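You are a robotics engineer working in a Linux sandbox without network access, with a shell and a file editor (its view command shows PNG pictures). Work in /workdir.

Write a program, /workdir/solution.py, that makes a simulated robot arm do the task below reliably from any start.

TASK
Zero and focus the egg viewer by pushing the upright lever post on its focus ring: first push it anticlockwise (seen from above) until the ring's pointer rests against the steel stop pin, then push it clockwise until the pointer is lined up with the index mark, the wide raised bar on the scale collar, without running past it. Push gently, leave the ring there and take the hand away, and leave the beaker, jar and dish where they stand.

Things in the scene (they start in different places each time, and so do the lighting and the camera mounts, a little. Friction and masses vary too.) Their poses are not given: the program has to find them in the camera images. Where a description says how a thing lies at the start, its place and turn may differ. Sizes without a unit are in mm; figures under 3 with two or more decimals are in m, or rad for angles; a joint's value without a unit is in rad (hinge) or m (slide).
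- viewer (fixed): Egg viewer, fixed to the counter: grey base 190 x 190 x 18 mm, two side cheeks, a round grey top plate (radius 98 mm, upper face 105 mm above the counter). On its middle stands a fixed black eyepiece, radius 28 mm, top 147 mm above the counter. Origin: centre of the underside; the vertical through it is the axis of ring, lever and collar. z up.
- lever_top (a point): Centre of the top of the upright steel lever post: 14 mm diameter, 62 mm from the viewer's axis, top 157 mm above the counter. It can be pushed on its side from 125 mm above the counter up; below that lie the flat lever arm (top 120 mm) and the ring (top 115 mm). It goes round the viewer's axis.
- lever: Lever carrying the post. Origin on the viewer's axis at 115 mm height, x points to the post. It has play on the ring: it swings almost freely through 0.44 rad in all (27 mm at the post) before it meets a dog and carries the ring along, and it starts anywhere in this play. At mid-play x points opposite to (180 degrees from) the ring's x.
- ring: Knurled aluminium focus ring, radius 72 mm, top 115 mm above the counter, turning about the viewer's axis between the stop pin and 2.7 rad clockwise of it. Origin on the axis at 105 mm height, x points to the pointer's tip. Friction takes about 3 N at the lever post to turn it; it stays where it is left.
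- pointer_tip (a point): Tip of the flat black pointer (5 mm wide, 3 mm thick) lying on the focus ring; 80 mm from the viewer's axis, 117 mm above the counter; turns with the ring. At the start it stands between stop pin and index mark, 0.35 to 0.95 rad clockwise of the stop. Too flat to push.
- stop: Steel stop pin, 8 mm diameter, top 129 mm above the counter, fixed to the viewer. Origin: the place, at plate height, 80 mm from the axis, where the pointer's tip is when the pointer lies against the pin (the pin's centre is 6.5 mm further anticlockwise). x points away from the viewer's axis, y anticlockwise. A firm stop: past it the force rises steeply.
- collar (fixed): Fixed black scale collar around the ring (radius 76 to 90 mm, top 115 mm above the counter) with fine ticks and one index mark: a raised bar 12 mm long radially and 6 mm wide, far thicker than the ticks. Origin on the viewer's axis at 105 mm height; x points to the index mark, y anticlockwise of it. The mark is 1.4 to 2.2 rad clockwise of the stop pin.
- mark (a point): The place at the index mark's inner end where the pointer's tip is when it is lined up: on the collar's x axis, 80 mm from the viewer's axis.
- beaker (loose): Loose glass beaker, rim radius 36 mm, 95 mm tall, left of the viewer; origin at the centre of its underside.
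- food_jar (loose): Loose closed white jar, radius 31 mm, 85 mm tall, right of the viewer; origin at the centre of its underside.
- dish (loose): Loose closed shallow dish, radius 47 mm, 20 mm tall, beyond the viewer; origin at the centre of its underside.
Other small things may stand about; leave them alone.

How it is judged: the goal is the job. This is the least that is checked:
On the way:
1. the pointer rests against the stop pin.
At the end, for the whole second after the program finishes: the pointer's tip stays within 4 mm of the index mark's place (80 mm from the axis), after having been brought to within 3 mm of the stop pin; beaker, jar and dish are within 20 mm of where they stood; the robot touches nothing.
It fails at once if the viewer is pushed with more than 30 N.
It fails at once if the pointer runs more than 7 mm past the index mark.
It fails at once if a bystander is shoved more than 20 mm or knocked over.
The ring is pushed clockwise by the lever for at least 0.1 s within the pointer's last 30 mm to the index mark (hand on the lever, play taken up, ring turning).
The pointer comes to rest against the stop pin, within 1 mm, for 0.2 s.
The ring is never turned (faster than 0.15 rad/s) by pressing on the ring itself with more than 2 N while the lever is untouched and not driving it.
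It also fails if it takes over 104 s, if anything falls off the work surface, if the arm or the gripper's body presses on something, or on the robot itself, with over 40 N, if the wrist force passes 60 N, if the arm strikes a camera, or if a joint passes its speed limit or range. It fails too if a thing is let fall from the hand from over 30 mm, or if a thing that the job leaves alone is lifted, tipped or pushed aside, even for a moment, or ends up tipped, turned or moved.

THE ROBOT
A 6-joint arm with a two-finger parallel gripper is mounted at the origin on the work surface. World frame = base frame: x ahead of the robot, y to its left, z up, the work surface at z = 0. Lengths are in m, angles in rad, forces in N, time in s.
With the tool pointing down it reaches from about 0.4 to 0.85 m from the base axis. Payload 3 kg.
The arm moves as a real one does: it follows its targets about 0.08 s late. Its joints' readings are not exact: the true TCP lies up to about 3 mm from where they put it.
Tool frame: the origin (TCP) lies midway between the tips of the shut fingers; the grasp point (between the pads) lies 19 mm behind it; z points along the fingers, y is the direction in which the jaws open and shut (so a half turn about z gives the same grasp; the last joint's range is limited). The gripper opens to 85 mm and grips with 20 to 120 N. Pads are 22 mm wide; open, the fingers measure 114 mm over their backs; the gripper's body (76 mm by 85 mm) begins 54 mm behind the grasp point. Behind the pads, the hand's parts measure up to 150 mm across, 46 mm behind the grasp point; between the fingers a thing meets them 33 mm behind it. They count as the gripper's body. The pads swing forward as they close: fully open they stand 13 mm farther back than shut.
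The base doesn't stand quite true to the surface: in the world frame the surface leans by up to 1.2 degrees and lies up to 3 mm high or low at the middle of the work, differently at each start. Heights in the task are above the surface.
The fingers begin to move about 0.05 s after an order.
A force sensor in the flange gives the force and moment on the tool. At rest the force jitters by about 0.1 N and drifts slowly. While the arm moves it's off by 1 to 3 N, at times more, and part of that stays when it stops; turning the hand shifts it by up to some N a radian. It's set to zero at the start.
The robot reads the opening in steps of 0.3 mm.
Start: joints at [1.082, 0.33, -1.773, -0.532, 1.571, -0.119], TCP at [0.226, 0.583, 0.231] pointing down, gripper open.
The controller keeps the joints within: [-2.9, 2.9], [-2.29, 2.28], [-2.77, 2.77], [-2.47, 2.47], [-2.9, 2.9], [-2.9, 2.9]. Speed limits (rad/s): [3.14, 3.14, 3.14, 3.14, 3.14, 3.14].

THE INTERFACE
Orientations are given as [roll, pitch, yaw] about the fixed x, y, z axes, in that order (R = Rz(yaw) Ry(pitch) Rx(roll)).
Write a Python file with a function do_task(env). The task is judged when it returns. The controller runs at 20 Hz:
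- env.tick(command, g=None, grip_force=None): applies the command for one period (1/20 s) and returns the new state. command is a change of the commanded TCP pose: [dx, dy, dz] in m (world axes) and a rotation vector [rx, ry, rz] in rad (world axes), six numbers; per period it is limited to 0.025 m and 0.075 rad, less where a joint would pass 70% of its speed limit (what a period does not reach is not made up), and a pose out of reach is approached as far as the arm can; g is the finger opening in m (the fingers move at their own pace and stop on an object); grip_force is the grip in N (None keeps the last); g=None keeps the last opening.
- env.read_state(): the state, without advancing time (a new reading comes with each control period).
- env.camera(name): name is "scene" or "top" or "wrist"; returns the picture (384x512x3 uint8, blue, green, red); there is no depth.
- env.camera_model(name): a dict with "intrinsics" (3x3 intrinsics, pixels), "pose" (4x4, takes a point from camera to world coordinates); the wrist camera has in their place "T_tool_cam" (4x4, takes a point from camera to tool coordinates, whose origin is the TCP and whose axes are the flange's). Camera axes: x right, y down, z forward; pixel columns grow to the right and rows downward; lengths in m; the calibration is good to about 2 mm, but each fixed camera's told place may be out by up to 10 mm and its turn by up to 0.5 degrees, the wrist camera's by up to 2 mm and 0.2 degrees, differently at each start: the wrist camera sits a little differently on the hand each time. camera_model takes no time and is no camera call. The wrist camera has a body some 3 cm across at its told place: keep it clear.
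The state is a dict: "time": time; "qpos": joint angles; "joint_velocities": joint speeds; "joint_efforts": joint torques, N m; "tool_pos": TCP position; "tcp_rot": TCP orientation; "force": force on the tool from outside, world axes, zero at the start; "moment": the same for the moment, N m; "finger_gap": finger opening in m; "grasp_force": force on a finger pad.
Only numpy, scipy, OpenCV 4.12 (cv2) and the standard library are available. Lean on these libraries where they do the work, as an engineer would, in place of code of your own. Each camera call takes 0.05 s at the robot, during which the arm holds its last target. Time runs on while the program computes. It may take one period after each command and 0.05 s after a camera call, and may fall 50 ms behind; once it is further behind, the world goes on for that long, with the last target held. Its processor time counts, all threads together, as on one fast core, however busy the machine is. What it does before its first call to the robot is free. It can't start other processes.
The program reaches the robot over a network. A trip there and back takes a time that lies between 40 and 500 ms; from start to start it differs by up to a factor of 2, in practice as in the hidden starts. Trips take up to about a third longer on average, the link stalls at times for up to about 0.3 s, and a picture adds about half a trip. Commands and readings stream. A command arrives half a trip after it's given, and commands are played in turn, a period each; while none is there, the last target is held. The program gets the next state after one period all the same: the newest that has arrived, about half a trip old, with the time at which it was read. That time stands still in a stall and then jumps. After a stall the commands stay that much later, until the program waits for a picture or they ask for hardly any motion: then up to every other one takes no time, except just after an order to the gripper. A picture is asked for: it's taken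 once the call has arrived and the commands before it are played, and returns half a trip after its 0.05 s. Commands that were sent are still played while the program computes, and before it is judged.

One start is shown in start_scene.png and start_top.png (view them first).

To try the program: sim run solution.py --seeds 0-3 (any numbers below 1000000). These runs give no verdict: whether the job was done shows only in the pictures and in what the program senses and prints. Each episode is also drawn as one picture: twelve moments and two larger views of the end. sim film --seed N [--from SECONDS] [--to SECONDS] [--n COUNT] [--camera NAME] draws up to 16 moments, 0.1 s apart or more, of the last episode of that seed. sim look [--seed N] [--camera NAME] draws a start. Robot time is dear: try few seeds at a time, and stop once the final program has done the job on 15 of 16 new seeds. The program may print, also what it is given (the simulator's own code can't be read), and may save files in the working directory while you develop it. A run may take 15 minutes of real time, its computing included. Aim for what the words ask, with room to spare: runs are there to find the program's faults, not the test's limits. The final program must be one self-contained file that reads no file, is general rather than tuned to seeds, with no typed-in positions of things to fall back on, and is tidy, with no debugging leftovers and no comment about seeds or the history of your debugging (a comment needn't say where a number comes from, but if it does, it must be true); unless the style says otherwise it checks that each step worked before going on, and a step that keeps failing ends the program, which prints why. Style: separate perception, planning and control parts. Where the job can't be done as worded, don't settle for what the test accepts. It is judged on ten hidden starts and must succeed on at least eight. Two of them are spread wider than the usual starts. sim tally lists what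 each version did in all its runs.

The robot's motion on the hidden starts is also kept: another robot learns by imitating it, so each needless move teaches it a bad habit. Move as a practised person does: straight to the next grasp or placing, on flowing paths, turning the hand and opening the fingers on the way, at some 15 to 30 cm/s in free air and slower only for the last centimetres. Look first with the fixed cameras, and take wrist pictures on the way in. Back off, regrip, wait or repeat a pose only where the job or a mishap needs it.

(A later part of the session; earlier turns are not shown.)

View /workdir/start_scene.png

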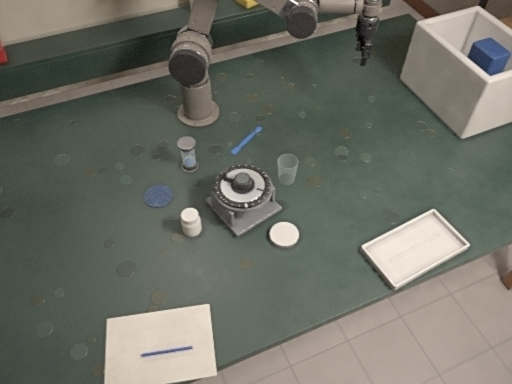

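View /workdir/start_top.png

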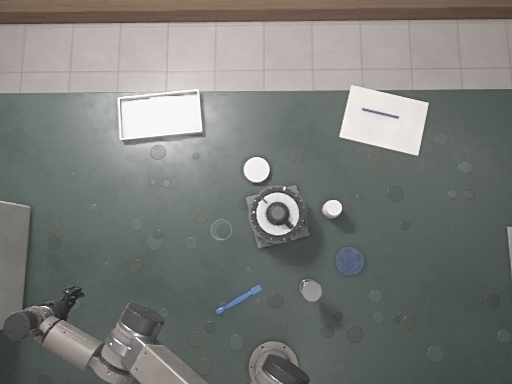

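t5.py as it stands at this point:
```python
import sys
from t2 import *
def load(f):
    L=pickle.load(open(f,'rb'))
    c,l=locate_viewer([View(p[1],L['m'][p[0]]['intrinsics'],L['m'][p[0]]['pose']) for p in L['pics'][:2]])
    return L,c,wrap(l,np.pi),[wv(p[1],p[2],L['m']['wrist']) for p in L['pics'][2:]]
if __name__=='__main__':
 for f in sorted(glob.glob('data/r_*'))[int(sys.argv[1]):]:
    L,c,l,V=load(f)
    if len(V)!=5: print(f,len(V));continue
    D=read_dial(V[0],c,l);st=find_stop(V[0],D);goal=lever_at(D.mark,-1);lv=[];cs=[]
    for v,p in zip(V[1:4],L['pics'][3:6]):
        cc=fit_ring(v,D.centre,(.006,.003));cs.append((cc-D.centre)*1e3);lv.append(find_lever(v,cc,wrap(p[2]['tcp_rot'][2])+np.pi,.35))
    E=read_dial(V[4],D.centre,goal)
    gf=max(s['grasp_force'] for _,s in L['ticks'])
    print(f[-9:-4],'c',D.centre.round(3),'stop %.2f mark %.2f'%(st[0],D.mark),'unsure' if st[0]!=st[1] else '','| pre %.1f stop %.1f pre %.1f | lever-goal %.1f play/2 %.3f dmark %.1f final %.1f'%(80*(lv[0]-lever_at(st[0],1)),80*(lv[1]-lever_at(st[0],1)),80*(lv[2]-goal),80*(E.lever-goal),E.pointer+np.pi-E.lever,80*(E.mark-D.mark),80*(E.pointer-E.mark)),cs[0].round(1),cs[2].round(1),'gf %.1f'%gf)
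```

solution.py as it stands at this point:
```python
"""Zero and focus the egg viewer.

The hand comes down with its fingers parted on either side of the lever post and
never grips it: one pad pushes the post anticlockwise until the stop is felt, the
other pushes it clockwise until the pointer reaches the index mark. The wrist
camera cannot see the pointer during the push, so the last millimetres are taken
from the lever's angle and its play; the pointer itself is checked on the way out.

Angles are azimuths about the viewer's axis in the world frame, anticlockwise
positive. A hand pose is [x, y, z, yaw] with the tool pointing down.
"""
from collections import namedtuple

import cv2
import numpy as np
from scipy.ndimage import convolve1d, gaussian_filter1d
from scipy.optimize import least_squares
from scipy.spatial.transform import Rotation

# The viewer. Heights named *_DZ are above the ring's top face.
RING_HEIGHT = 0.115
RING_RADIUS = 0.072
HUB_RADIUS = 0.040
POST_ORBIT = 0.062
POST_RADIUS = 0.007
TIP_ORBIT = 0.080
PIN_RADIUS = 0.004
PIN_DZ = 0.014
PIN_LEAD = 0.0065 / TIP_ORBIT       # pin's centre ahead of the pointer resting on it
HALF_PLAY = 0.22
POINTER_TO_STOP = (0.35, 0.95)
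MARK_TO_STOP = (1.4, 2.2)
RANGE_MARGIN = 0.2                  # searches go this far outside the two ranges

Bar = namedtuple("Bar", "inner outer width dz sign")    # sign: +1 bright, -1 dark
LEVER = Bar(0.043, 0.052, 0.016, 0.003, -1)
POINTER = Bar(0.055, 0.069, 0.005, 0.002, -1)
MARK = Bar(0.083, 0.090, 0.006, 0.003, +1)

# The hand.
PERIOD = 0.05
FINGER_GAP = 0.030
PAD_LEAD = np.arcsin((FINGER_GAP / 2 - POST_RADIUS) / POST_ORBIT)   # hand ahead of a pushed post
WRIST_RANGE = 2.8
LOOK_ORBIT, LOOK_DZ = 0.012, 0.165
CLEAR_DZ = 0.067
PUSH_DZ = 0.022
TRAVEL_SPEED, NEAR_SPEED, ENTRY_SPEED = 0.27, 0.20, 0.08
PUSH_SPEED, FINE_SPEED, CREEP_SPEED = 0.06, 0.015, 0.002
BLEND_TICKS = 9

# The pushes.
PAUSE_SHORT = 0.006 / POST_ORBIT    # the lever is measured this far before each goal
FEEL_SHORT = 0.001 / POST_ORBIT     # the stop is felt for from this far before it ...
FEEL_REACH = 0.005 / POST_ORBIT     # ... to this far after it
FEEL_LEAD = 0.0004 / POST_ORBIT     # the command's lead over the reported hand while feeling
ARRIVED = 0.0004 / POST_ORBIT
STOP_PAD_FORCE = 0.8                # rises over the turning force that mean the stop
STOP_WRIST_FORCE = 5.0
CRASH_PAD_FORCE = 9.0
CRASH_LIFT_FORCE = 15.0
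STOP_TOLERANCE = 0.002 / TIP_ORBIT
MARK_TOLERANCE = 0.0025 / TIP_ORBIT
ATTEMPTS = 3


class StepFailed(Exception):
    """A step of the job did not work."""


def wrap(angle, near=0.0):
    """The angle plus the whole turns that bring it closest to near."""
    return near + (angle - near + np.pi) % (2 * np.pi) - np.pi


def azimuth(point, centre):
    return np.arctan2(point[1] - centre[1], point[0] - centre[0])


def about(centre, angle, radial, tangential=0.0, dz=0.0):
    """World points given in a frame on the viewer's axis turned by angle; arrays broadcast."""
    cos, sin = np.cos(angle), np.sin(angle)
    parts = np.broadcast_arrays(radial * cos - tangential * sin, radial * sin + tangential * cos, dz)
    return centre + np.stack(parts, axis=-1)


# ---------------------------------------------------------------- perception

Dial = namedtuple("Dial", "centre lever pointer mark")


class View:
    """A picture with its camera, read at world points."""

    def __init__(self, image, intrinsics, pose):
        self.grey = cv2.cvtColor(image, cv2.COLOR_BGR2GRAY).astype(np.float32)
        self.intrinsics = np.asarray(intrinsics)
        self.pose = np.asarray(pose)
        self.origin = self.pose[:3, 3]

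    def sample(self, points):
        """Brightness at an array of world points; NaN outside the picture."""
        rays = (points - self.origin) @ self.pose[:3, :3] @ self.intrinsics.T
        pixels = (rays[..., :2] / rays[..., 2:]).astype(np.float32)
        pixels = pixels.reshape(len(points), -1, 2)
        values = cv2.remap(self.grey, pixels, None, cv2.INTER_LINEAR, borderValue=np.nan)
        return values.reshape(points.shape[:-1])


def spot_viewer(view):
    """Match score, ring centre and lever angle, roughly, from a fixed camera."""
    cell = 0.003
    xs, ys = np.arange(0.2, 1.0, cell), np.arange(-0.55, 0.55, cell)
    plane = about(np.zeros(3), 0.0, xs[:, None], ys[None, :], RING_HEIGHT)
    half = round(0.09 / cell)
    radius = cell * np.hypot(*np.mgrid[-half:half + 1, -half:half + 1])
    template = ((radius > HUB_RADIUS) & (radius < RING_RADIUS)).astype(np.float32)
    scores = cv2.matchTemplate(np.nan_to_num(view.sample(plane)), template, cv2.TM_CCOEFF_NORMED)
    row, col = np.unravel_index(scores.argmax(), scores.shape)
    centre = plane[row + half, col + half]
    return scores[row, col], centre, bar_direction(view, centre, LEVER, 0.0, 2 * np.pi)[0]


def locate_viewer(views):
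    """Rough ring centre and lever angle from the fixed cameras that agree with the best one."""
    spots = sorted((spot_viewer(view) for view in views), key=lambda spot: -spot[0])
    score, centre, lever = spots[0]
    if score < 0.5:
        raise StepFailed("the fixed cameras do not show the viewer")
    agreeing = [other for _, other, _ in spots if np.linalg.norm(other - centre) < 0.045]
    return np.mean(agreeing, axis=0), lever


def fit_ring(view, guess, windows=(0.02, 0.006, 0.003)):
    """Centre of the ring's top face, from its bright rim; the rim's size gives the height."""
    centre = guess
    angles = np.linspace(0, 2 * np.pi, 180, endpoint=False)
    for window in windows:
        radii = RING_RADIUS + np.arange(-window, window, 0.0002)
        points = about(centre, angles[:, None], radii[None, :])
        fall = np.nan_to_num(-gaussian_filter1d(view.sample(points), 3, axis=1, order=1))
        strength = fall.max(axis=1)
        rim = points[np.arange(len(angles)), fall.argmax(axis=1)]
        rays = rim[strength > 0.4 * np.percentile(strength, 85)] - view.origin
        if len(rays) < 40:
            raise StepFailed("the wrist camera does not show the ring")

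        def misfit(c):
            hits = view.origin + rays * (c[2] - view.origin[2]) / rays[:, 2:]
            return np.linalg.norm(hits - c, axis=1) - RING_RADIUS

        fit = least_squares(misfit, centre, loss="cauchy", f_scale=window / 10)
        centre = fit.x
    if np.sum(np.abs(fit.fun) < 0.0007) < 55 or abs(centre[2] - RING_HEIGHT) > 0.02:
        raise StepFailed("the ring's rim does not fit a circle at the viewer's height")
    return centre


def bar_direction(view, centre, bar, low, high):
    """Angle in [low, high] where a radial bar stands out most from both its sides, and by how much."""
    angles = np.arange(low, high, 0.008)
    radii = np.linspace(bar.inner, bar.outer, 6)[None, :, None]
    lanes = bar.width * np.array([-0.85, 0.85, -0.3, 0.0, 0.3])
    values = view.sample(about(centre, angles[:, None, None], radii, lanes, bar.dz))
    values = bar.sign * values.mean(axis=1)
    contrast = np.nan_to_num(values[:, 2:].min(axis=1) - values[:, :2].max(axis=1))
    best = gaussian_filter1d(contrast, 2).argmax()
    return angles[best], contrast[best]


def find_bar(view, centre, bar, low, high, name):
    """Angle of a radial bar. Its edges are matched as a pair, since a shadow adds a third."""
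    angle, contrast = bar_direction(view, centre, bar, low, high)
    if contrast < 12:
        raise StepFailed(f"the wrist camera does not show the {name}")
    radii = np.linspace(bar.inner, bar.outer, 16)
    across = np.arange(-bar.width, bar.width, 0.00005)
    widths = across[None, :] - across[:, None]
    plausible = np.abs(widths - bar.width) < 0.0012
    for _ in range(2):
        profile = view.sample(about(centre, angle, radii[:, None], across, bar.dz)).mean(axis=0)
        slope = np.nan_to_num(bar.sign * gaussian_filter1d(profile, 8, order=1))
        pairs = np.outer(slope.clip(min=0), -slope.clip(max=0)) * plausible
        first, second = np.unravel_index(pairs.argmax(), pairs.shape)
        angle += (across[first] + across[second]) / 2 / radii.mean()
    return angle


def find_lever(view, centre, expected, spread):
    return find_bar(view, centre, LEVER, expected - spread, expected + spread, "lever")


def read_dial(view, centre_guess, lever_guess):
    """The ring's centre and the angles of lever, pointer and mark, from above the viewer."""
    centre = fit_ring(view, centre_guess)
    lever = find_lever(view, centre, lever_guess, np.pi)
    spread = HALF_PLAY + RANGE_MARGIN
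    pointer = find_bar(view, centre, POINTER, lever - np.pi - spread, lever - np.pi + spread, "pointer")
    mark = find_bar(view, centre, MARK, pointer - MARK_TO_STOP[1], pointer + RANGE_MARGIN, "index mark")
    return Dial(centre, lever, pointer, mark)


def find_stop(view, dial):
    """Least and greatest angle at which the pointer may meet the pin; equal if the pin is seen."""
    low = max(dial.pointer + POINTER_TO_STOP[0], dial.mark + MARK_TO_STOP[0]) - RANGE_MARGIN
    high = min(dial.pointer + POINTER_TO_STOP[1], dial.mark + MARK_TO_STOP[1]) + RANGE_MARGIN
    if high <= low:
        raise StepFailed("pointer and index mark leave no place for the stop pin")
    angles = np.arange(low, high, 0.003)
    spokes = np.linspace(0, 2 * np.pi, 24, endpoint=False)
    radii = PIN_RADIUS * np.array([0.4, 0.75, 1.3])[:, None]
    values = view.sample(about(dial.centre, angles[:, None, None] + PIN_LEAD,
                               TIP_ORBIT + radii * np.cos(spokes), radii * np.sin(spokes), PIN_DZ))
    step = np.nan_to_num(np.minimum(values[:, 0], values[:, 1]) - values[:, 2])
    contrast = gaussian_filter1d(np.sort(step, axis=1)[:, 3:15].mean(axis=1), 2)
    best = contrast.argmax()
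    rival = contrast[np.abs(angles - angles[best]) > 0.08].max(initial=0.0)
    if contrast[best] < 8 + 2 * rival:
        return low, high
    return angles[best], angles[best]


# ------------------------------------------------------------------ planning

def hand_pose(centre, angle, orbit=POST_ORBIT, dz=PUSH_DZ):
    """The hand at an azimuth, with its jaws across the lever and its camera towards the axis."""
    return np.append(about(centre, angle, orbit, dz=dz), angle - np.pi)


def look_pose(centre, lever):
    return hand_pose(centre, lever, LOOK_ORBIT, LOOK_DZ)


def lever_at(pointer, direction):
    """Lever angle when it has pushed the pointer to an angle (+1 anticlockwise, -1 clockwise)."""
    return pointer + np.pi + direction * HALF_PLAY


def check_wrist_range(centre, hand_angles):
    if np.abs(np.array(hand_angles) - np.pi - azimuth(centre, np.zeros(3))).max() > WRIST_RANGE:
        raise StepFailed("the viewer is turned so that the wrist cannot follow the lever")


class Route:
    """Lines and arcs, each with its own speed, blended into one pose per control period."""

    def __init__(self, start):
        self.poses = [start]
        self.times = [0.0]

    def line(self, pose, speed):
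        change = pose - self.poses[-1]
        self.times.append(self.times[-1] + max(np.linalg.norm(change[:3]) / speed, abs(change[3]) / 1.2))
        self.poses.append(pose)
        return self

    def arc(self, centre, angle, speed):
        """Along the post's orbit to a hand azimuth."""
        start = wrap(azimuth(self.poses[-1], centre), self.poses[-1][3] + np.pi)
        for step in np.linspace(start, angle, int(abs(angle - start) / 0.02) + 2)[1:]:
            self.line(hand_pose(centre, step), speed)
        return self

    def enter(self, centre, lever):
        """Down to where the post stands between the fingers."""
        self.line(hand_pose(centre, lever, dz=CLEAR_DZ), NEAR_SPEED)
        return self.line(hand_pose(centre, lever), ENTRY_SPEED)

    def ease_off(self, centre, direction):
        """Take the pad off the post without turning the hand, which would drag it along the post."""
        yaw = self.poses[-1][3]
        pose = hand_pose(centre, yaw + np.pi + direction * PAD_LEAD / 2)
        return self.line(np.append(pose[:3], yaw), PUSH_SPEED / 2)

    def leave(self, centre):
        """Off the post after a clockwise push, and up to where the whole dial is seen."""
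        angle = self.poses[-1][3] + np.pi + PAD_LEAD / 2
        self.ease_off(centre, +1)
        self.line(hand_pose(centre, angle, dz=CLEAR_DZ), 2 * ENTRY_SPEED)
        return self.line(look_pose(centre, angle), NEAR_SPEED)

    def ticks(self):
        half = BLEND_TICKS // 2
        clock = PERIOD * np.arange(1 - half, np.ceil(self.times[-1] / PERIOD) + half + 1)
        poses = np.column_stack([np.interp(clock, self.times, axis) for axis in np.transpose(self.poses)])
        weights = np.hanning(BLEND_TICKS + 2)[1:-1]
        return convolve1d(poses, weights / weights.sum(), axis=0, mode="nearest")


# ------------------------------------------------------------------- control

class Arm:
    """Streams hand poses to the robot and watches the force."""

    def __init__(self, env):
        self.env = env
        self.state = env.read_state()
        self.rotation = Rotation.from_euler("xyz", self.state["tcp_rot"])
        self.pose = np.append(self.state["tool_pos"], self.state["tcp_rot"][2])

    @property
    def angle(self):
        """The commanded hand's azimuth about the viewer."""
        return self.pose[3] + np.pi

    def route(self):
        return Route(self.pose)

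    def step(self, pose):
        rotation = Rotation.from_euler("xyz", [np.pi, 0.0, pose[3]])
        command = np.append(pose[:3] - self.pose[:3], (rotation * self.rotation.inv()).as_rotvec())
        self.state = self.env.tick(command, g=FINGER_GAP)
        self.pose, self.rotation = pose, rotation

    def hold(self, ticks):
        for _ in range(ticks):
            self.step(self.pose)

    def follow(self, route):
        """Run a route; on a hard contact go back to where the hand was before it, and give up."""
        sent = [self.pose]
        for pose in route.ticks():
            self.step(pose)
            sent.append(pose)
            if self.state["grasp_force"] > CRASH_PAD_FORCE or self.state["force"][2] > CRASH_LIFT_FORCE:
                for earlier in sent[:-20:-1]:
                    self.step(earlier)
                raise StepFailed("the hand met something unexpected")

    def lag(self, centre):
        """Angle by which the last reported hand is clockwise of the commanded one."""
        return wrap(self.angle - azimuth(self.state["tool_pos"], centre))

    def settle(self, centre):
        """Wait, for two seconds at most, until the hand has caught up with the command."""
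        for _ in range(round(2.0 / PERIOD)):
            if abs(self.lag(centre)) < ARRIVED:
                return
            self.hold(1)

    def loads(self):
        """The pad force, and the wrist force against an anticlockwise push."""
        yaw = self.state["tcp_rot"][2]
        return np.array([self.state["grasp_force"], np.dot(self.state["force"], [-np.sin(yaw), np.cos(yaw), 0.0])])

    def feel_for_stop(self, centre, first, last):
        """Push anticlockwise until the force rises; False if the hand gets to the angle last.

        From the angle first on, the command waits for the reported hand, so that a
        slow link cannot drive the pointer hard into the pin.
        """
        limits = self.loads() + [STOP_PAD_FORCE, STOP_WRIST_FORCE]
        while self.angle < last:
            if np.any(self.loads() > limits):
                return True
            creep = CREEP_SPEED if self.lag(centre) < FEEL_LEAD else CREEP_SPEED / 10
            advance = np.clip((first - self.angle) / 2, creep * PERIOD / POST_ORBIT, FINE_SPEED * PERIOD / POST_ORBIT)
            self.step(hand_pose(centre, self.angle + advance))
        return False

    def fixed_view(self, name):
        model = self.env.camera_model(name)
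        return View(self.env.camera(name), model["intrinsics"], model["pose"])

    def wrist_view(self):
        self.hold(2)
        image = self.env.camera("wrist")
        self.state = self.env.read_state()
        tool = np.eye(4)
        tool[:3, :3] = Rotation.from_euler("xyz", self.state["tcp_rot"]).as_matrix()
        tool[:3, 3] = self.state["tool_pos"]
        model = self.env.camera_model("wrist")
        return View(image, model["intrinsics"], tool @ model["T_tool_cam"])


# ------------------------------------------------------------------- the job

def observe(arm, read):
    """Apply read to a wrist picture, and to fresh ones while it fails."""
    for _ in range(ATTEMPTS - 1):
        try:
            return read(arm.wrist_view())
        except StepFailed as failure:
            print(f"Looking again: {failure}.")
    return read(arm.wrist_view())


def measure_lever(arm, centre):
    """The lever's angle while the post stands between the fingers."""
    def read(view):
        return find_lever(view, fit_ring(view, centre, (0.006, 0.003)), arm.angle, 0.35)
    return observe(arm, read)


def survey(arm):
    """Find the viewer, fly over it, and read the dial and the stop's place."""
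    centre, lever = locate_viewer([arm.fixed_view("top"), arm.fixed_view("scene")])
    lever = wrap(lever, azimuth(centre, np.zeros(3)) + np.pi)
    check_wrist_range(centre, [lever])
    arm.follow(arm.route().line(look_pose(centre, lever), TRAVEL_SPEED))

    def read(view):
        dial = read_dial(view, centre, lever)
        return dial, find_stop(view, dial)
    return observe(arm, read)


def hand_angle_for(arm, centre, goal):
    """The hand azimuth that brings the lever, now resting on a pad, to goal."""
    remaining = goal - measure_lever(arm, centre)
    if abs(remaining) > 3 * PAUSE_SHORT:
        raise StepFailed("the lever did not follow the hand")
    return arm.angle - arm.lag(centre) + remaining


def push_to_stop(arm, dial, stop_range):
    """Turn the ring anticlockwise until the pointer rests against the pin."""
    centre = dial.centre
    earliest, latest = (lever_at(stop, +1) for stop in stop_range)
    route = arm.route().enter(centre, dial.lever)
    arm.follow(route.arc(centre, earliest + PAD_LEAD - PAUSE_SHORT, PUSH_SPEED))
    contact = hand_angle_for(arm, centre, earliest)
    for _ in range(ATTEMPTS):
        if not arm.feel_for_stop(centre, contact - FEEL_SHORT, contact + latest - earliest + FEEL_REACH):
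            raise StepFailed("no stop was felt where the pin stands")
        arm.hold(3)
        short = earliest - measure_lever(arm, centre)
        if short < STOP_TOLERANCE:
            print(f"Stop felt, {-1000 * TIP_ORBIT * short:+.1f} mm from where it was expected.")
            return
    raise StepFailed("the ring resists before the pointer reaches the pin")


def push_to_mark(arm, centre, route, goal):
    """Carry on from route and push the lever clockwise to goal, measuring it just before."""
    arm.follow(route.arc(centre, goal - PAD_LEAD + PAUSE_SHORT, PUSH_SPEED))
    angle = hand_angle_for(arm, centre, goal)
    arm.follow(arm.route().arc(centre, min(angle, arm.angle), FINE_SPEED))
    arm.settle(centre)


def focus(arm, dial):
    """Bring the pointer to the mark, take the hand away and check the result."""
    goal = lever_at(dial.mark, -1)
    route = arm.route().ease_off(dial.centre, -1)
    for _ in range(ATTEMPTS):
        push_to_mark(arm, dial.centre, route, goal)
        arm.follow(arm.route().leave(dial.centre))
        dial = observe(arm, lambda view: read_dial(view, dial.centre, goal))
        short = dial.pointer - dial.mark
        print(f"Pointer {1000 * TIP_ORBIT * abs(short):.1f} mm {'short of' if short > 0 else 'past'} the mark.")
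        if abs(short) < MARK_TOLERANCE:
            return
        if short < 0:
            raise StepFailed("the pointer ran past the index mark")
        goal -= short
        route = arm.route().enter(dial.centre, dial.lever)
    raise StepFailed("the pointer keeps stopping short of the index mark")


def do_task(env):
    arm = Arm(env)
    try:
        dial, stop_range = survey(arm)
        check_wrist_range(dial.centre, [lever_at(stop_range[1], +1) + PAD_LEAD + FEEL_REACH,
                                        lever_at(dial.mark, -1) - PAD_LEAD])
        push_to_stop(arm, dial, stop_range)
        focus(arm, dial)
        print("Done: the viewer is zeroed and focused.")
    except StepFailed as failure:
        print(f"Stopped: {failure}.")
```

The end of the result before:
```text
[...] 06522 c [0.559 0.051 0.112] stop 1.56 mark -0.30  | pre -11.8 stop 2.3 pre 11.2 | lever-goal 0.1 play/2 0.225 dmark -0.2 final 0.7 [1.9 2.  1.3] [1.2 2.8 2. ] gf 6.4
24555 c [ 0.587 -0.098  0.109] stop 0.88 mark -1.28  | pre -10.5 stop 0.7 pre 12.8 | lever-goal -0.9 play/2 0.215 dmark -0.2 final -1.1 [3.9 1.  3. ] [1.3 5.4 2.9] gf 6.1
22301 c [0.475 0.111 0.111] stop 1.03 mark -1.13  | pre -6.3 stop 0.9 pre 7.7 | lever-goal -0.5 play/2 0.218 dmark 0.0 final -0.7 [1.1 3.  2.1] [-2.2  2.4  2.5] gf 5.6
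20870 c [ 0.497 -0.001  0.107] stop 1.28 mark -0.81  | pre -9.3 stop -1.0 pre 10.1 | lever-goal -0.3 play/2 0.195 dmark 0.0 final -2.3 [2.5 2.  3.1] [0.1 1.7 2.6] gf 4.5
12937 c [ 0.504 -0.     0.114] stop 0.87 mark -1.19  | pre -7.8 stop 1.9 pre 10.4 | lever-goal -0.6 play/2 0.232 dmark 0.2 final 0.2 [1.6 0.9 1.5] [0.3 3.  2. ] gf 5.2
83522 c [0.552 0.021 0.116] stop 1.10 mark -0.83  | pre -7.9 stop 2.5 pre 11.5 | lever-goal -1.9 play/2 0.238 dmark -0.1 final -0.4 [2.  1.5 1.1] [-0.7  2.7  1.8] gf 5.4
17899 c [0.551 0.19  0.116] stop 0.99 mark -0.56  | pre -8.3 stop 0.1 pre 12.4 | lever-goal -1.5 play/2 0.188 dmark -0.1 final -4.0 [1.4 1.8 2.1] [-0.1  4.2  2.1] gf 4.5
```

```bash
cd /workdir; cat > t6.py <<'E'
from t5 import *
Q=[];P=[];o=[]
for f in sorted(glob.glob('data/r_*'))[2:]:
    L=pickle.load(open(f,'rb'))
    q=np.array([s['qpos'] for _,s in L['ticks']]);p=np.array([s['tool_pos'] for _,s in L['ticks']]);Q.append(q);P.append(p)
    i=np.hypot(p[:,0],p[:,1]).argmin();print(p[i],q[i])
    if len(L['pics'])==7:o.append(cv2.resize(L['pics'][-1][1][:280,150:430],None,fx=1.7,fy=1.7,interpolation=cv2.INTER_CUBIC))
cv2.imwrite('z0.png',np.vstack([np.hstack(o[1:4]),np.hstack(o[4:7])]))
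q=np.vstack(Q);p=np.vstack(P)
r=p[:,0]*np.cos(q[:,0])+p[:,1]*np.sin(q[:,0]);t=-p[:,0]*np.sin(q[:,0])+p[:,1]*np.cos(q[:,0]);print('lateral',t.mean(),t.std())
a=q[:,1];b=q[:,1]-q[:,2]
for y in (r,p[:,2]):
    A=np.c_[np.sin(a),np.cos(a),np.sin(b),np.cos(b),np.ones(len(a))];x=np.linalg.lstsq(A,y)[0];print(x,(A@x-y).std())
E
python3 t6.py; sim film --seed 5 --from 8 --to 13 --n 4
```

View /workdir/z0.png

```text
[0.436  0.2219 0.2595] [ 0.3185 -0.0705 -2.1412 -0.5031  1.5708 -0.5298]
[0.439  0.2366 0.2615] [ 0.345  -0.0456 -2.109  -0.4936  1.5708 -0.6371]
[0.4311 0.1983 0.2588] [ 0.2742 -0.1131 -2.1817 -0.5017  1.5708 -0.4293]
[0.4163 0.0976 0.1318] [ 0.0544  0.1046 -2.5319 -1.0604  1.5734 -0.1204]
[0.4364 0.0021 0.1275] [-0.1669  0.1416 -2.5082 -1.0711  1.5723 -0.1215]
[ 0.4433 -0.0178  0.1346] [-0.2082  0.1309 -2.4798 -1.0343  1.5708 -0.5045]
[0.4316 0.2159 0.2615] [ 0.3095 -0.0931 -2.1535 -0.4924  1.5708 -0.4471]
[0.4941 0.1701 0.1356] [ 0.1888  0.2961 -2.2317 -0.9494  1.5716 -0.0513]
lateral 0.07429141112803783 0.000232803735178436
[ 0.3577 -0.0139  0.3141  0.0031  0.249 ] 0.0008748529686048469
[-0.0043  0.3476 -0.0008  0.318   0.066 ] 0.0008943614721722742
picture: /workdir/pics/part_0_5.png
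```

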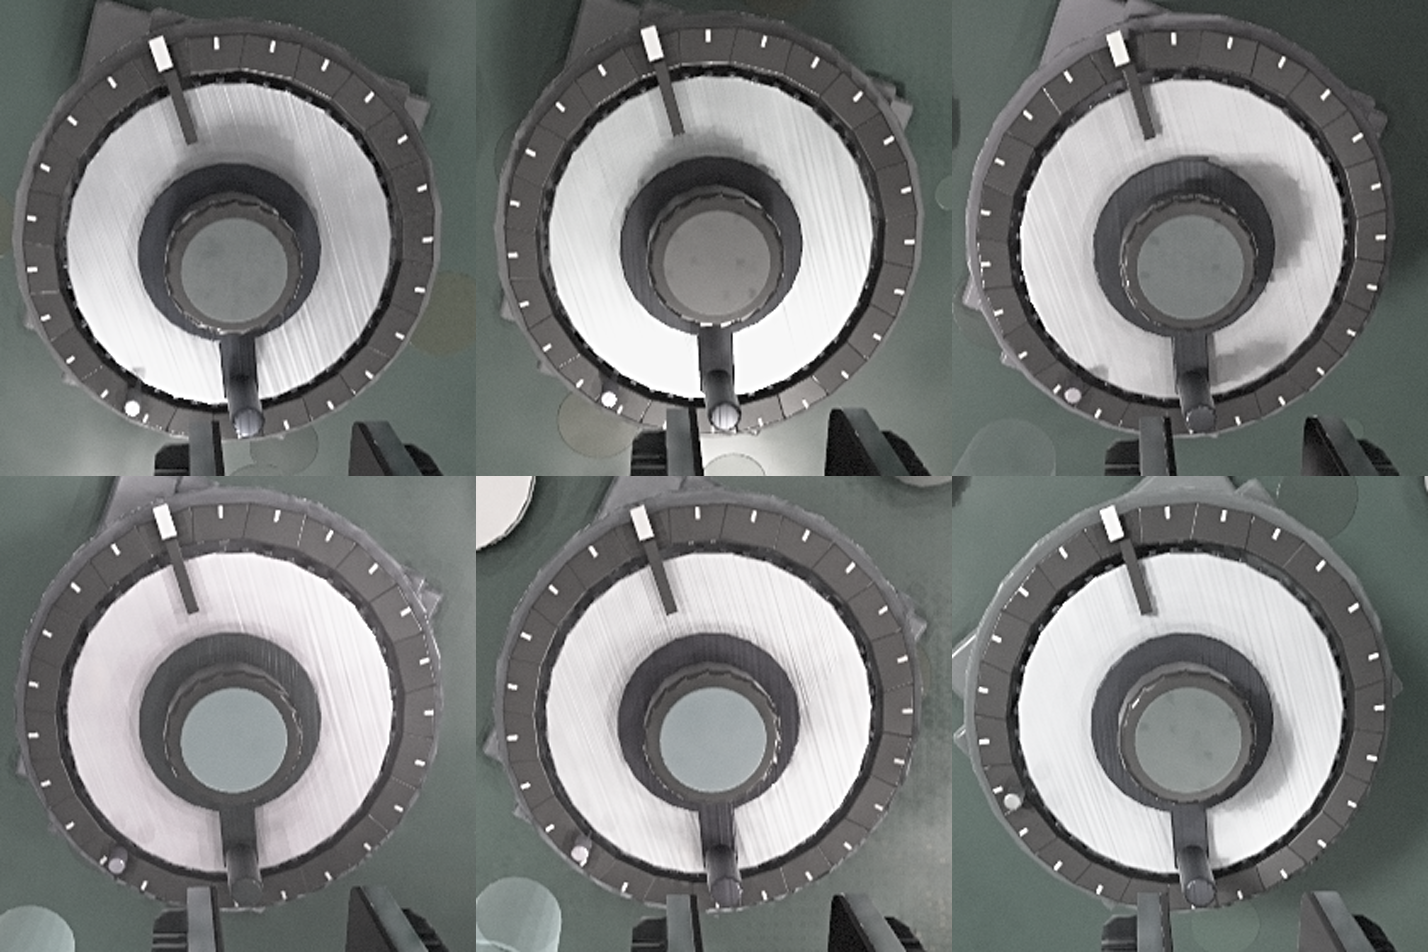

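```bash
cd /workdir; cat > t7.py <<'E'
from t5 import *
def grain(view,centre,lever,expected,spread=.15):
    cell=.0003;ax=np.arange(-.07,.07,cell);X,Y=np.meshgrid(ax,ax,indexing='ij')
    im=view.sample(about(centre,expected,X,Y));r=np.hypot(X,Y)
    m=(r>.044)&(r<.069)&(abs(wrap(np.arctan2(Y,X)+expected-lever))>.6)&np.isfinite(im)
    im=np.nan_to_num(im);hp=np.clip(im-gaussian_filter1d(im,3,axis=1),-8,8)
    m=cv2.erode(m.astype(np.uint8),np.ones((7,7)))>0
    x,y,w=X[m],Y[m],hp[m];th=np.arange(-spread,spread,.002);e=[]
    for t in th:
        b=((y*np.cos(t)-x*np.sin(t)+.08)/cell+.5).astype(int);e.append((np.bincount(b,w)**2).sum())
    e=np.array(e);i=gaussian_filter1d(e,1).argmax()
    return expected+th[i],e[i]/np.median(e),hp*m
o=[];pins=[]
for f in sorted(glob.glob('data/r_*'))[3:]:
    L,c,l,V=load(f)
    if len(V)!=5:continue
    D=read_dial(V[0],c,l);st=find_stop(V[0],D)[0];out=[];row=[]
    a,q,h=grain(V[0],D.centre,D.lever,D.pointer+.03);out.append('hover %.1f q%.1f'%(80*(a-D.pointer),q))
    for k,(v,p) in enumerate(zip(V[1:4],L['pics'][3:6])):
        cc=fit_ring(v,D.centre,(.006,.003));lv=find_lever(v,cc,wrap(p[2]['tcp_rot'][2])+np.pi,.35);s=1 if k<2 else -1
        t=time.time();a,q,h=grain(v,cc,lv,lv-np.pi-s*.22);t=time.time()-t
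        out.append('half %.3f q%.1f'%(s*(lv-np.pi-a),q)+(' vs stop %.1f'%(80*(a-st)) if k==1 else ''));row.append(h)
    E=read_dial(V[4],D.centre,l);a,q,h=grain(V[4],E.centre,E.lever,E.pointer+.03)
    print(out,'true half %.3f'%wrap(E.pointer+np.pi-E.lever),'%.1f q%.1f'%(80*(a-E.pointer),q),round(t,3));o.append(cv2.resize(row[2],None,fx=.6,fy=.6,interpolation=cv2.INTER_AREA)*14+128)
    ax=np.arange(-.014,.014,.0001);pins.append(V[0].sample(about(D.centre,st+PIN_LEAD,.08-ax[:,None],-ax[None,:],PIN_DZ)));cv2.circle(pins[-1],(140,140),40,255)
n=min(o[0].shape[0],280);cv2.imwrite('z0.png',np.vstack([np.hstack([a[:n,:n] for a in o]),np.hstack([a[:n,:n] for a in pins])]).clip(0,255).astype(np.uint8))
E
python3 t7.py
```

View /workdir/z0.png

```text
['hover 0.8 q4.7', 'half 0.222 q9.4', 'half 0.226 q13.6 vs stop 1.8', 'half 0.224 q13.8'] true half 0.224 -0.8 q7.4 0.051
['hover 0.8 q4.8', 'half 0.218 q16.5', 'half 0.234 q25.8 vs stop -0.4', 'half 0.206 q9.5'] true half 0.214 -0.6 q5.0 0.086
['hover 1.3 q7.9', 'half 0.238 q10.9', 'half 0.240 q9.1 vs stop -0.7', 'half 0.218 q15.3'] true half 0.217 0.5 q9.7 0.076
['hover -0.3 q3.3', 'half 0.216 q37.2', 'half 0.218 q35.0 vs stop -0.9', 'half 0.206 q26.4'] true half 0.195 0.8 q5.6 0.052
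['hover -0.2 q4.0', 'half 0.222 q22.5', 'half 0.226 q21.8 vs stop 1.4', 'half 0.224 q18.6'] true half 0.232 -0.3 q9.5 0.058
['hover -0.5 q2.6', 'half 0.236 q20.8', 'half 0.242 q21.4 vs stop 0.7', 'half 0.220 q9.5'] true half 0.238 -0.2 q8.3 0.085
['hover 0.3 q6.8', 'half 0.222 q30.2', 'half 0.222 q25.1 vs stop -0.1', 'half 0.206 q15.9'] true half 0.187 1.6 q9.7 0.066
```

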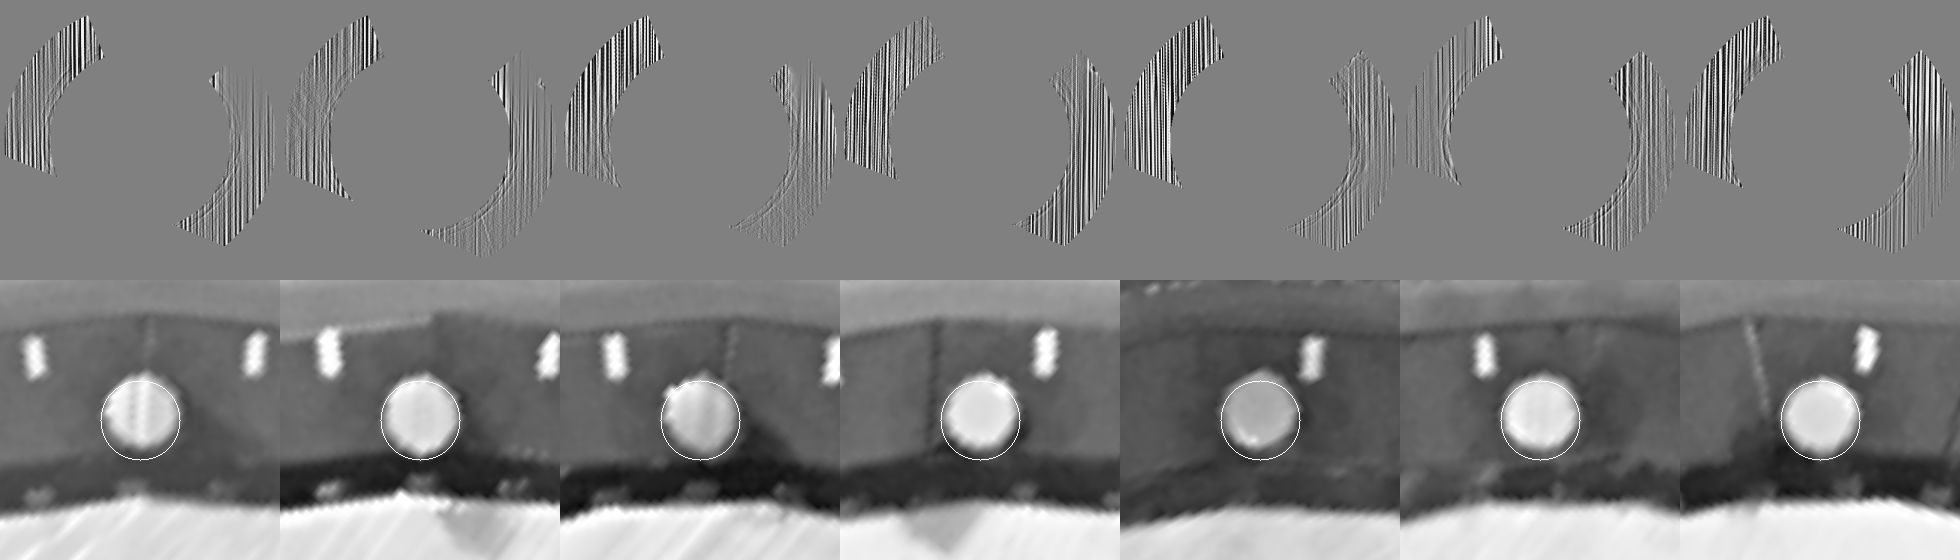

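```bash
cd /workdir; cat > t8.py <<'E'
from t5 import *
o=[]
for f in sorted(glob.glob('data/r_*'))[3:]:
    L,c,l,V=load(f)
    if len(V)!=5:continue
    D=read_dial(V[0],c,l);E=read_dial(V[4],D.centre,l)
    for v,d in((V[0],D),(V[4],E)):
        res=[];A=[]
        for k in range(1,24):
            a=d.mark+k*np.pi/12
            if abs(wrap(a-d.lever))<.6:continue
            R,T=np.meshgrid(np.arange(.083,.0915,.0001),np.arange(-.004,.004,.0001));im=v.sample(about(d.centre,a,R,T,0.0005));w=(im-np.nanmax(im)*.5-np.nanmedian(im)*.5).clip(0)
            if np.isfinite(w.sum()):res.append([(w*R).sum()/w.sum(),(w*T).sum()/w.sum()]);A.append(a-d.lever)
        res=np.array(res)*1e3;A=np.array(A);M=np.c_[np.ones(len(A)),np.cos(A),np.sin(A),np.cos(2*A),np.sin(2*A)]
        x=np.linalg.lstsq(M,res)[0];print('rad',x[:,0].round(2),'tan',x[:,1].round(2),(M@x-res).std(0).round(2))
    ax=np.arange(-.1,.1,.00025);ay=np.arange(-.03,.03,.00025);im=V[4].sample(about(E.centre,E.pointer,-ax[:,None],-ay[None,:],.002));im[::6,120]=255;im[400,::4]=255;o.append(im)
cv2.imwrite('z0.png',np.nan_to_num(np.hstack(o)).astype(np.uint8))
E
python3 t8.py
```

View /workdir/z0.png

```text
rad [88.16  0.3  -0.02  0.23 -0.07] tan [ 0.05  0.34  0.22 -0.06 -0.23] [0.05 0.02]
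rad [88.2   0.25  0.19  0.14  0.14] tan [-0.25 -0.12  0.13  0.15 -0.12] [0.03 0.02]
rad [87.88  0.03 -0.08 -0.07 -0.14] tan [ 0.16  0.19 -0.15 -0.14 -0.05] [0.05 0.03]
rad [87.98  0.25  0.04  0.1   0.01] tan [ 0.13  0.08  0.03  0.01 -0.09] [0.05 0.02]
rad [88.06  0.16 -0.06  0.02 -0.13] tan [ 0.3   0.28 -0.16 -0.15 -0.04] [0.04 0.03]
rad [88.1   0.2   0.01  0.12  0.01] tan [ 0.14  0.07  0.12  0.02 -0.14] [0.05 0.02]
rad [88.14  0.09 -0.01 -0.07  0.06] tan [ 0.54 -0.16 -0.35  0.06  0.12] [0.05 0.03]
rad [88.21  0.06 -0.09 -0.04 -0.23] tan [ 0.68  0.44 -0.18 -0.21  0.03] [0.06 0.04]
rad [87.97  0.29  0.2   0.15  0.11] tan [ 0.02 -0.1   0.17  0.09 -0.08] [0.05 0.07]
rad [87.94 -0.07  0.21 -0.08  0.15] tan [-0.28  0.06 -0.2   0.24 -0.01] [0.06 0.14]
rad [87.93  0.37 -0.03  0.25 -0.1 ] tan [ 0.02  0.28  0.23 -0.05 -0.25] [0.17 0.09]
rad [87.64 -0.31  0.38 -0.24  0.33] tan [-0.49 -0.52  0.16 -0.12  0.15] [0.31 0.27]
rad [87.96  0.08  0.04 -0.12 -0.16] tan [ 0.44  0.07 -0.31 -0.04  0.12] [0.2  0.12]
rad [88.08  0.23 -0.08  0.09 -0.16] tan [ 0.56  0.34 -0.11 -0.15 -0.08] [0.05 0.02]
```

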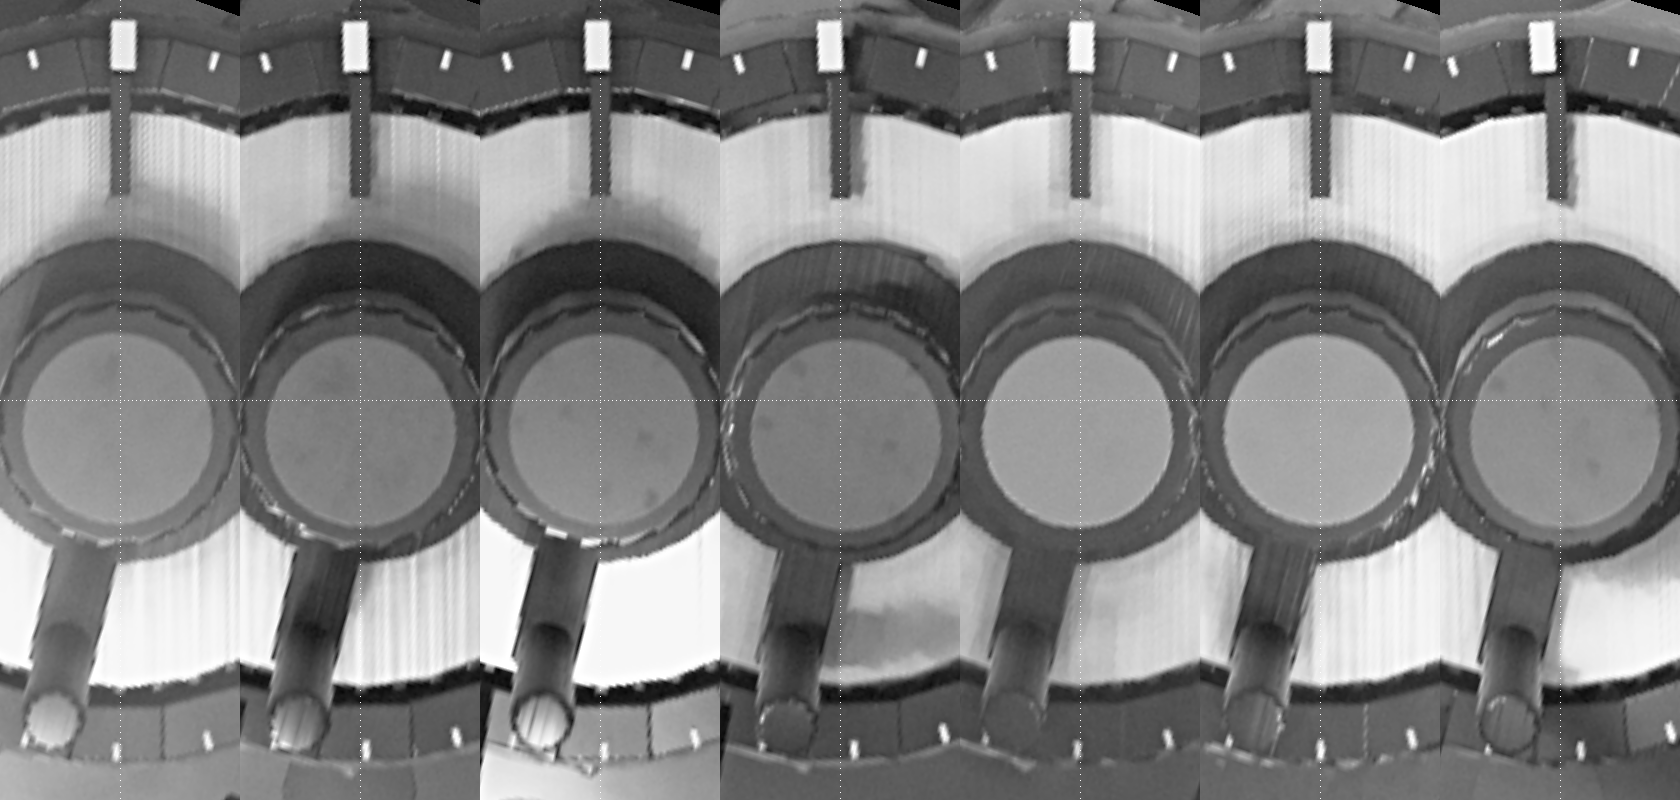

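```bash
cd /workdir; python3 - <<'E'
s=open('solution.py').read()
def sub(a,b):
    global s
    assert s.count(a)==1,a
    s=s.replace(a,b)
sub('''    plausible = np.abs(widths - bar.width) < 0.0012''','''    plausible = np.abs(widths - bar.width - 0.0002) < 0.0006''')
sub('''gaussian_filter1d(profile, 8, order=1))
        pairs''','''gaussian_filter1d(np.log(profile + 20), 6, order=1))
        pairs''')
sub('''def read_dial(''','''def grain_direction(view, centre, lever, expected):
    """Direction of the ring's brushed grain, which runs along the pointer; None if it is too faint.

    The two sides of the ring are read apart and averaged: the viewer's slight lean
    skews them in opposite senses.
    """
    cell = 0.0003
    axis = np.arange(-RING_RADIUS, RING_RADIUS, cell)
    x, y = np.meshgrid(axis, axis, indexing="ij")
    image = view.sample(about(centre, expected, x, y))
    streaks = np.clip(image - gaussian_filter1d(image, 3, axis=1), -8, 8)
    usable = (np.isfinite(streaks) & (np.hypot(x, y) > HUB_RADIUS + 0.007) & (np.hypot(x, y) < RING_RADIUS - 0.004)
              & (np.abs(wrap(np.arctan2(y, x) + expected - lever)) > 0.6))
    turns = np.arange(-0.14, 0.14, 0.002)
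    found = []
    for side in (usable & (y > 0), usable & (y < 0)):
        xs, ys, weights = x[side], y[side], streaks[side]
        rows = (((ys * np.cos(turn) - xs * np.sin(turn) + RING_RADIUS) / cell).astype(int) for turn in turns)
        sharpness = gaussian_filter1d([np.sum(np.bincount(row, weights) ** 2) for row in rows], 1)
        if sharpness.max() > 3 * np.median(sharpness):
            found.append(turns[sharpness.argmax()])
    if not found or np.ptp(found) > 0.05:
        return None
    return expected + np.mean(found)


def read_dial(''')
open('solution.py','w').write(s)
E
sed 's/            found.append(turns\[sharpness.argmax()\])/            found.append(turns[sharpness.argmax()])\n        print("(%.3f q%.0f)"%(turns[sharpness.argmax()],sharpness.max()\/np.median(sharpness)),end="")/' solution.py > sol_dbg.py
cat > t7.py <<'E'
from t5 import *
from sol_dbg import grain_direction as grain
for f in sorted(glob.glob('data/r_*'))[3:]:
    L,c,l,V=load(f)
    if len(V)!=5:continue
    D=read_dial(V[0],c,l);st=find_stop(V[0],D)[0];out=[]
    for k,(v,p) in enumerate(zip(V[1:4],L['pics'][3:6])):
        cc=fit_ring(v,D.centre,(.006,.003));lv=find_lever(v,cc,wrap(p[2]['tcp_rot'][2])+np.pi,.35);s=1 if k<2 else -1
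        t=time.time();a=grain(v,cc,lv,lv-np.pi-s*.22);t=time.time()-t
        out.append('half %.3f'%(s*(lv-np.pi-a))+(' vs stop %.1f'%(80*(a-st)) if k==1 else ''))
    E=read_dial(V[4],D.centre,l)
    p0=azimuth(L['pics'][5][2]['tool_pos'],D.centre);k=L['pics'][5][3];p1=min(azimuth(s['tool_pos'],D.centre) for _,s in L['ticks'][k:k+45] if s['tool_pos'][2]<D.centre[2]+.03)
    print('\n   ',out,'true half %.3f'%wrap(E.pointer+np.pi-E.lever),'final %.1f pred %.1f'%(80*(E.pointer-E.mark),80*(a+p1-p0-D.mark)),round(t,3))
E
python3 t7.py
```

```text
(-0.006 q5)(-0.034 q11)(-0.008 q6)(-0.034 q17)(0.002 q13)(0.012 q10)
    ['half 0.240', 'half 0.241 vs stop 0.6', 'half 0.227'] true half 0.224 final 0.7 pred 0.2 0.084
(0.004 q5)(-0.018 q16)(0.002 q5)(-0.014 q30)(-0.008 q9)(-0.014 q6)
    ['half 0.227', 'half 0.226 vs stop 0.3', 'half 0.209'] true half 0.215 final -1.1 pred -0.9 0.083
(-0.002 q7)(-0.018 q15)(-0.002 q6)(-0.020 q12)(-0.006 q13)(0.000 q13)
    ['half 0.230', 'half 0.231 vs stop 0.0', 'half 0.217'] true half 0.217 final -0.7 pred -0.3 0.067
(0.010 q22)(0.004 q31)(0.006 q19)(0.004 q30)(-0.010 q29)(-0.020 q21)
    ['half 0.213', 'half 0.215 vs stop -0.6', 'half 0.205'] true half 0.194 final -2.4 pred -1.2 0.053
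(-0.016 q8)(-0.004 q31)(-0.020 q9)(-0.006 q33)(-0.002 q14)(0.010 q16)
    ['half 0.230', 'half 0.233 vs stop 0.8', 'half 0.224'] true half 0.231 final 0.2 pred 0.1 0.052
(-0.022 q8)(-0.016 q24)(-0.028 q10)(-0.020 q24)(0.000 q8)(0.010 q7)
    ['half 0.239', 'half 0.244 vs stop 0.5', 'half 0.225'] true half 0.238 final -0.4 pred 0.1 0.078
(-0.002 q30)(-0.006 q20)(0.000 q35)(-0.018 q12)(-0.004 q14)(-0.016 q15)
    ['half 0.224', 'half 0.229 vs stop -0.7', 'half 0.210'] true half 0.200 final -2.9 pred -0.8 0.085
```

```bash
cd /workdir; cat > t9.py <<'E'
from t5 import *
def ticks(v,centre,mark,lever):
    ang=mark+np.arange(1,24)*np.pi/12;ang=ang[abs(wrap(ang-lever))>.5]
    P=about(centre,ang[:,None,None],np.arange(.0835,.0925,.0002)[:,None],np.arange(-.004,.004,.0002),.0005)
    im=v.sample(P);w=(im-(im.max((1,2),keepdims=True)+np.median(im,axis=(1,2),keepdims=True))/2).clip(0)
    ok=np.isfinite(w.sum((1,2)));pts=(w[...,None]*P).sum((1,2))/w.sum((1,2))[:,None]
    rays=(pts-v.origin)[ok];rays/=np.linalg.norm(rays,axis=1)[:,None];M=about(np.zeros(3),ang[ok],.088)
    def res(x):
        d=Rotation.from_rotvec([x[3],x[4],0]).apply(Rotation.from_rotvec([0,0,x[5]]).apply(M))+centre+x[:3]-v.origin
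        return np.cross(d,rays).ravel()
    s=least_squares(res,np.zeros(6),loss='cauchy',f_scale=.0002);return s.x,np.median(abs(s.fun))
def level(v,c,t):
    T=np.eye(4);T[:3,:3]=Rotation.from_rotvec([-t[0],-t[1],0]).as_matrix();T[:3,3]=c-T[:3,:3]@c
    w=View.__new__(View);w.grey=v.grey;w.intrinsics=v.intrinsics;w.pose=T@v.pose;w.origin=w.pose[:3,3];return w
for f in sorted(glob.glob('data/r_*'))[3:]:
    L,c,l,V=load(f)
    if len(V)!=5:continue
    D=read_dial(V[0],c,l);E=read_dial(V[4],D.centre,l)
    x,e=ticks(V[0],D.centre,D.mark,D.lever);x2,e2=ticks(V[4],E.centre,E.mark,E.lever);print('tilt',np.degrees(x[3:5]),np.degrees(x2[3:5]),e*1e3,e2*1e3)
    V=[level(v,D.centre,x[3:5]) for v in V]
    D=read_dial(V[0],c,l);st=find_stop(V[0],D)[0];out=[];ys=[80*ticks(V[0],D.centre,D.mark,D.lever)[0][5]]
    for k,(v,p) in enumerate(zip(V[1:4],L['pics'][3:6])):
        cc=fit_ring(v,D.centre,(.006,.003));lv=find_lever(v,cc,wrap(p[2]['tcp_rot'][2])+np.pi,.35);s=1 if k<2 else -1
        a=grain_direction(v,cc,lv,lv-np.pi-s*.22);ys.append(80*ticks(v,cc,D.mark,lv)[0][5])
        out.append('half %.3f'%(s*(lv-np.pi-a))+(' vs stop %.1f'%(80*(a-st)) if k==1 else ''))
    E=read_dial(V[4],D.centre,l)
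    p0=azimuth(L['pics'][5][2]['tool_pos'],D.centre);k=L['pics'][5][3];p1=min(azimuth(s['tool_pos'],D.centre) for _,s in L['ticks'][k:k+45] if s['tool_pos'][2]<D.centre[2]+.03)
    print('   ',out,'true half %.3f'%wrap(E.pointer+np.pi-E.lever),'final %.1f pred %.1f'%(80*(E.pointer-E.mark),80*(a+p1-p0-D.mark)),'lever moved %.1f hand %.1f'%(80*(E.lever-lv),80*(p1-p0)),np.round(ys,1))
E
python3 t9.py
```

```text
tilt [-0.331   1.3326] [-0.1938  1.1143] 0.01823591464378098 0.014325761512797843
    ['half 0.224', 'half 0.228 vs stop -0.4', 'half 0.220'] true half 0.215 final 0.5 pred 1.0 lever moved -11.3 hand -11.5 [0.5 0.7 0.5 0.3]
tilt [0.697  0.1122] [ 0.6428 -0.0619] 0.024465431095271883 0.01848144225168394
    ['half 0.223', 'half 0.221 vs stop 0.3', 'half 0.210'] true half 0.215 final -1.1 pred -0.7 lever moved -13.5 hand -12.9 [0.4 0.5 0.4 0.5]
tilt [0.7488 0.3206] [0.7361 0.0523] 0.01666038358857924 0.012789870502009915
    ['half 0.224', 'half 0.226 vs stop -0.3', 'half 0.218'] true half 0.216 final -0.7 pred 0.0 lever moved -8.1 hand -7.7 [0.4 0.4 0.4 0.4]
tilt [ 0.1571 -0.7387] [ 0.3399 -1.1545] 0.01759335990689486 0.028615733245695996
    ['half 0.220', 'half 0.223 vs stop -0.0', 'half 0.215'] true half 0.203 final -2.3 pred -1.4 lever moved -10.1 hand -10.2 [0.4 0.5 0.4 0.3]
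tilt [-0.4575  1.0539] [-0.3668  0.6646] 0.010498980693518858 0.0169674853221502
    ['half 0.221', 'half 0.222 vs stop 0.3', 'half 0.209'] true half 0.218 final 0.1 pred 0.5 lever moved -11.7 hand -10.7 [0.3 0.6 0.2 0.4]
tilt [-0.0107  1.3233] [-0.0381  0.8632] 0.02068608489028123 0.02397829985286242
    ['half 0.223', 'half 0.226 vs stop -0.2', 'half 0.217'] true half 0.210 final -0.5 pred 1.1 lever moved -12.5 hand -11.8 [0.5 0.4 0.5 0.3]
tilt [ 0.5554 -0.3115] [ 0.8836 -0.495 ] 0.02595266289425434 0.014162886843372031
    ['half 0.224', 'half 0.229 vs stop -0.4', 'half 0.220'] true half 0.208 final -2.8 pred -0.9 lever moved -13.6 hand -12.7 [0.4 0.4 0.4 0.5]
```

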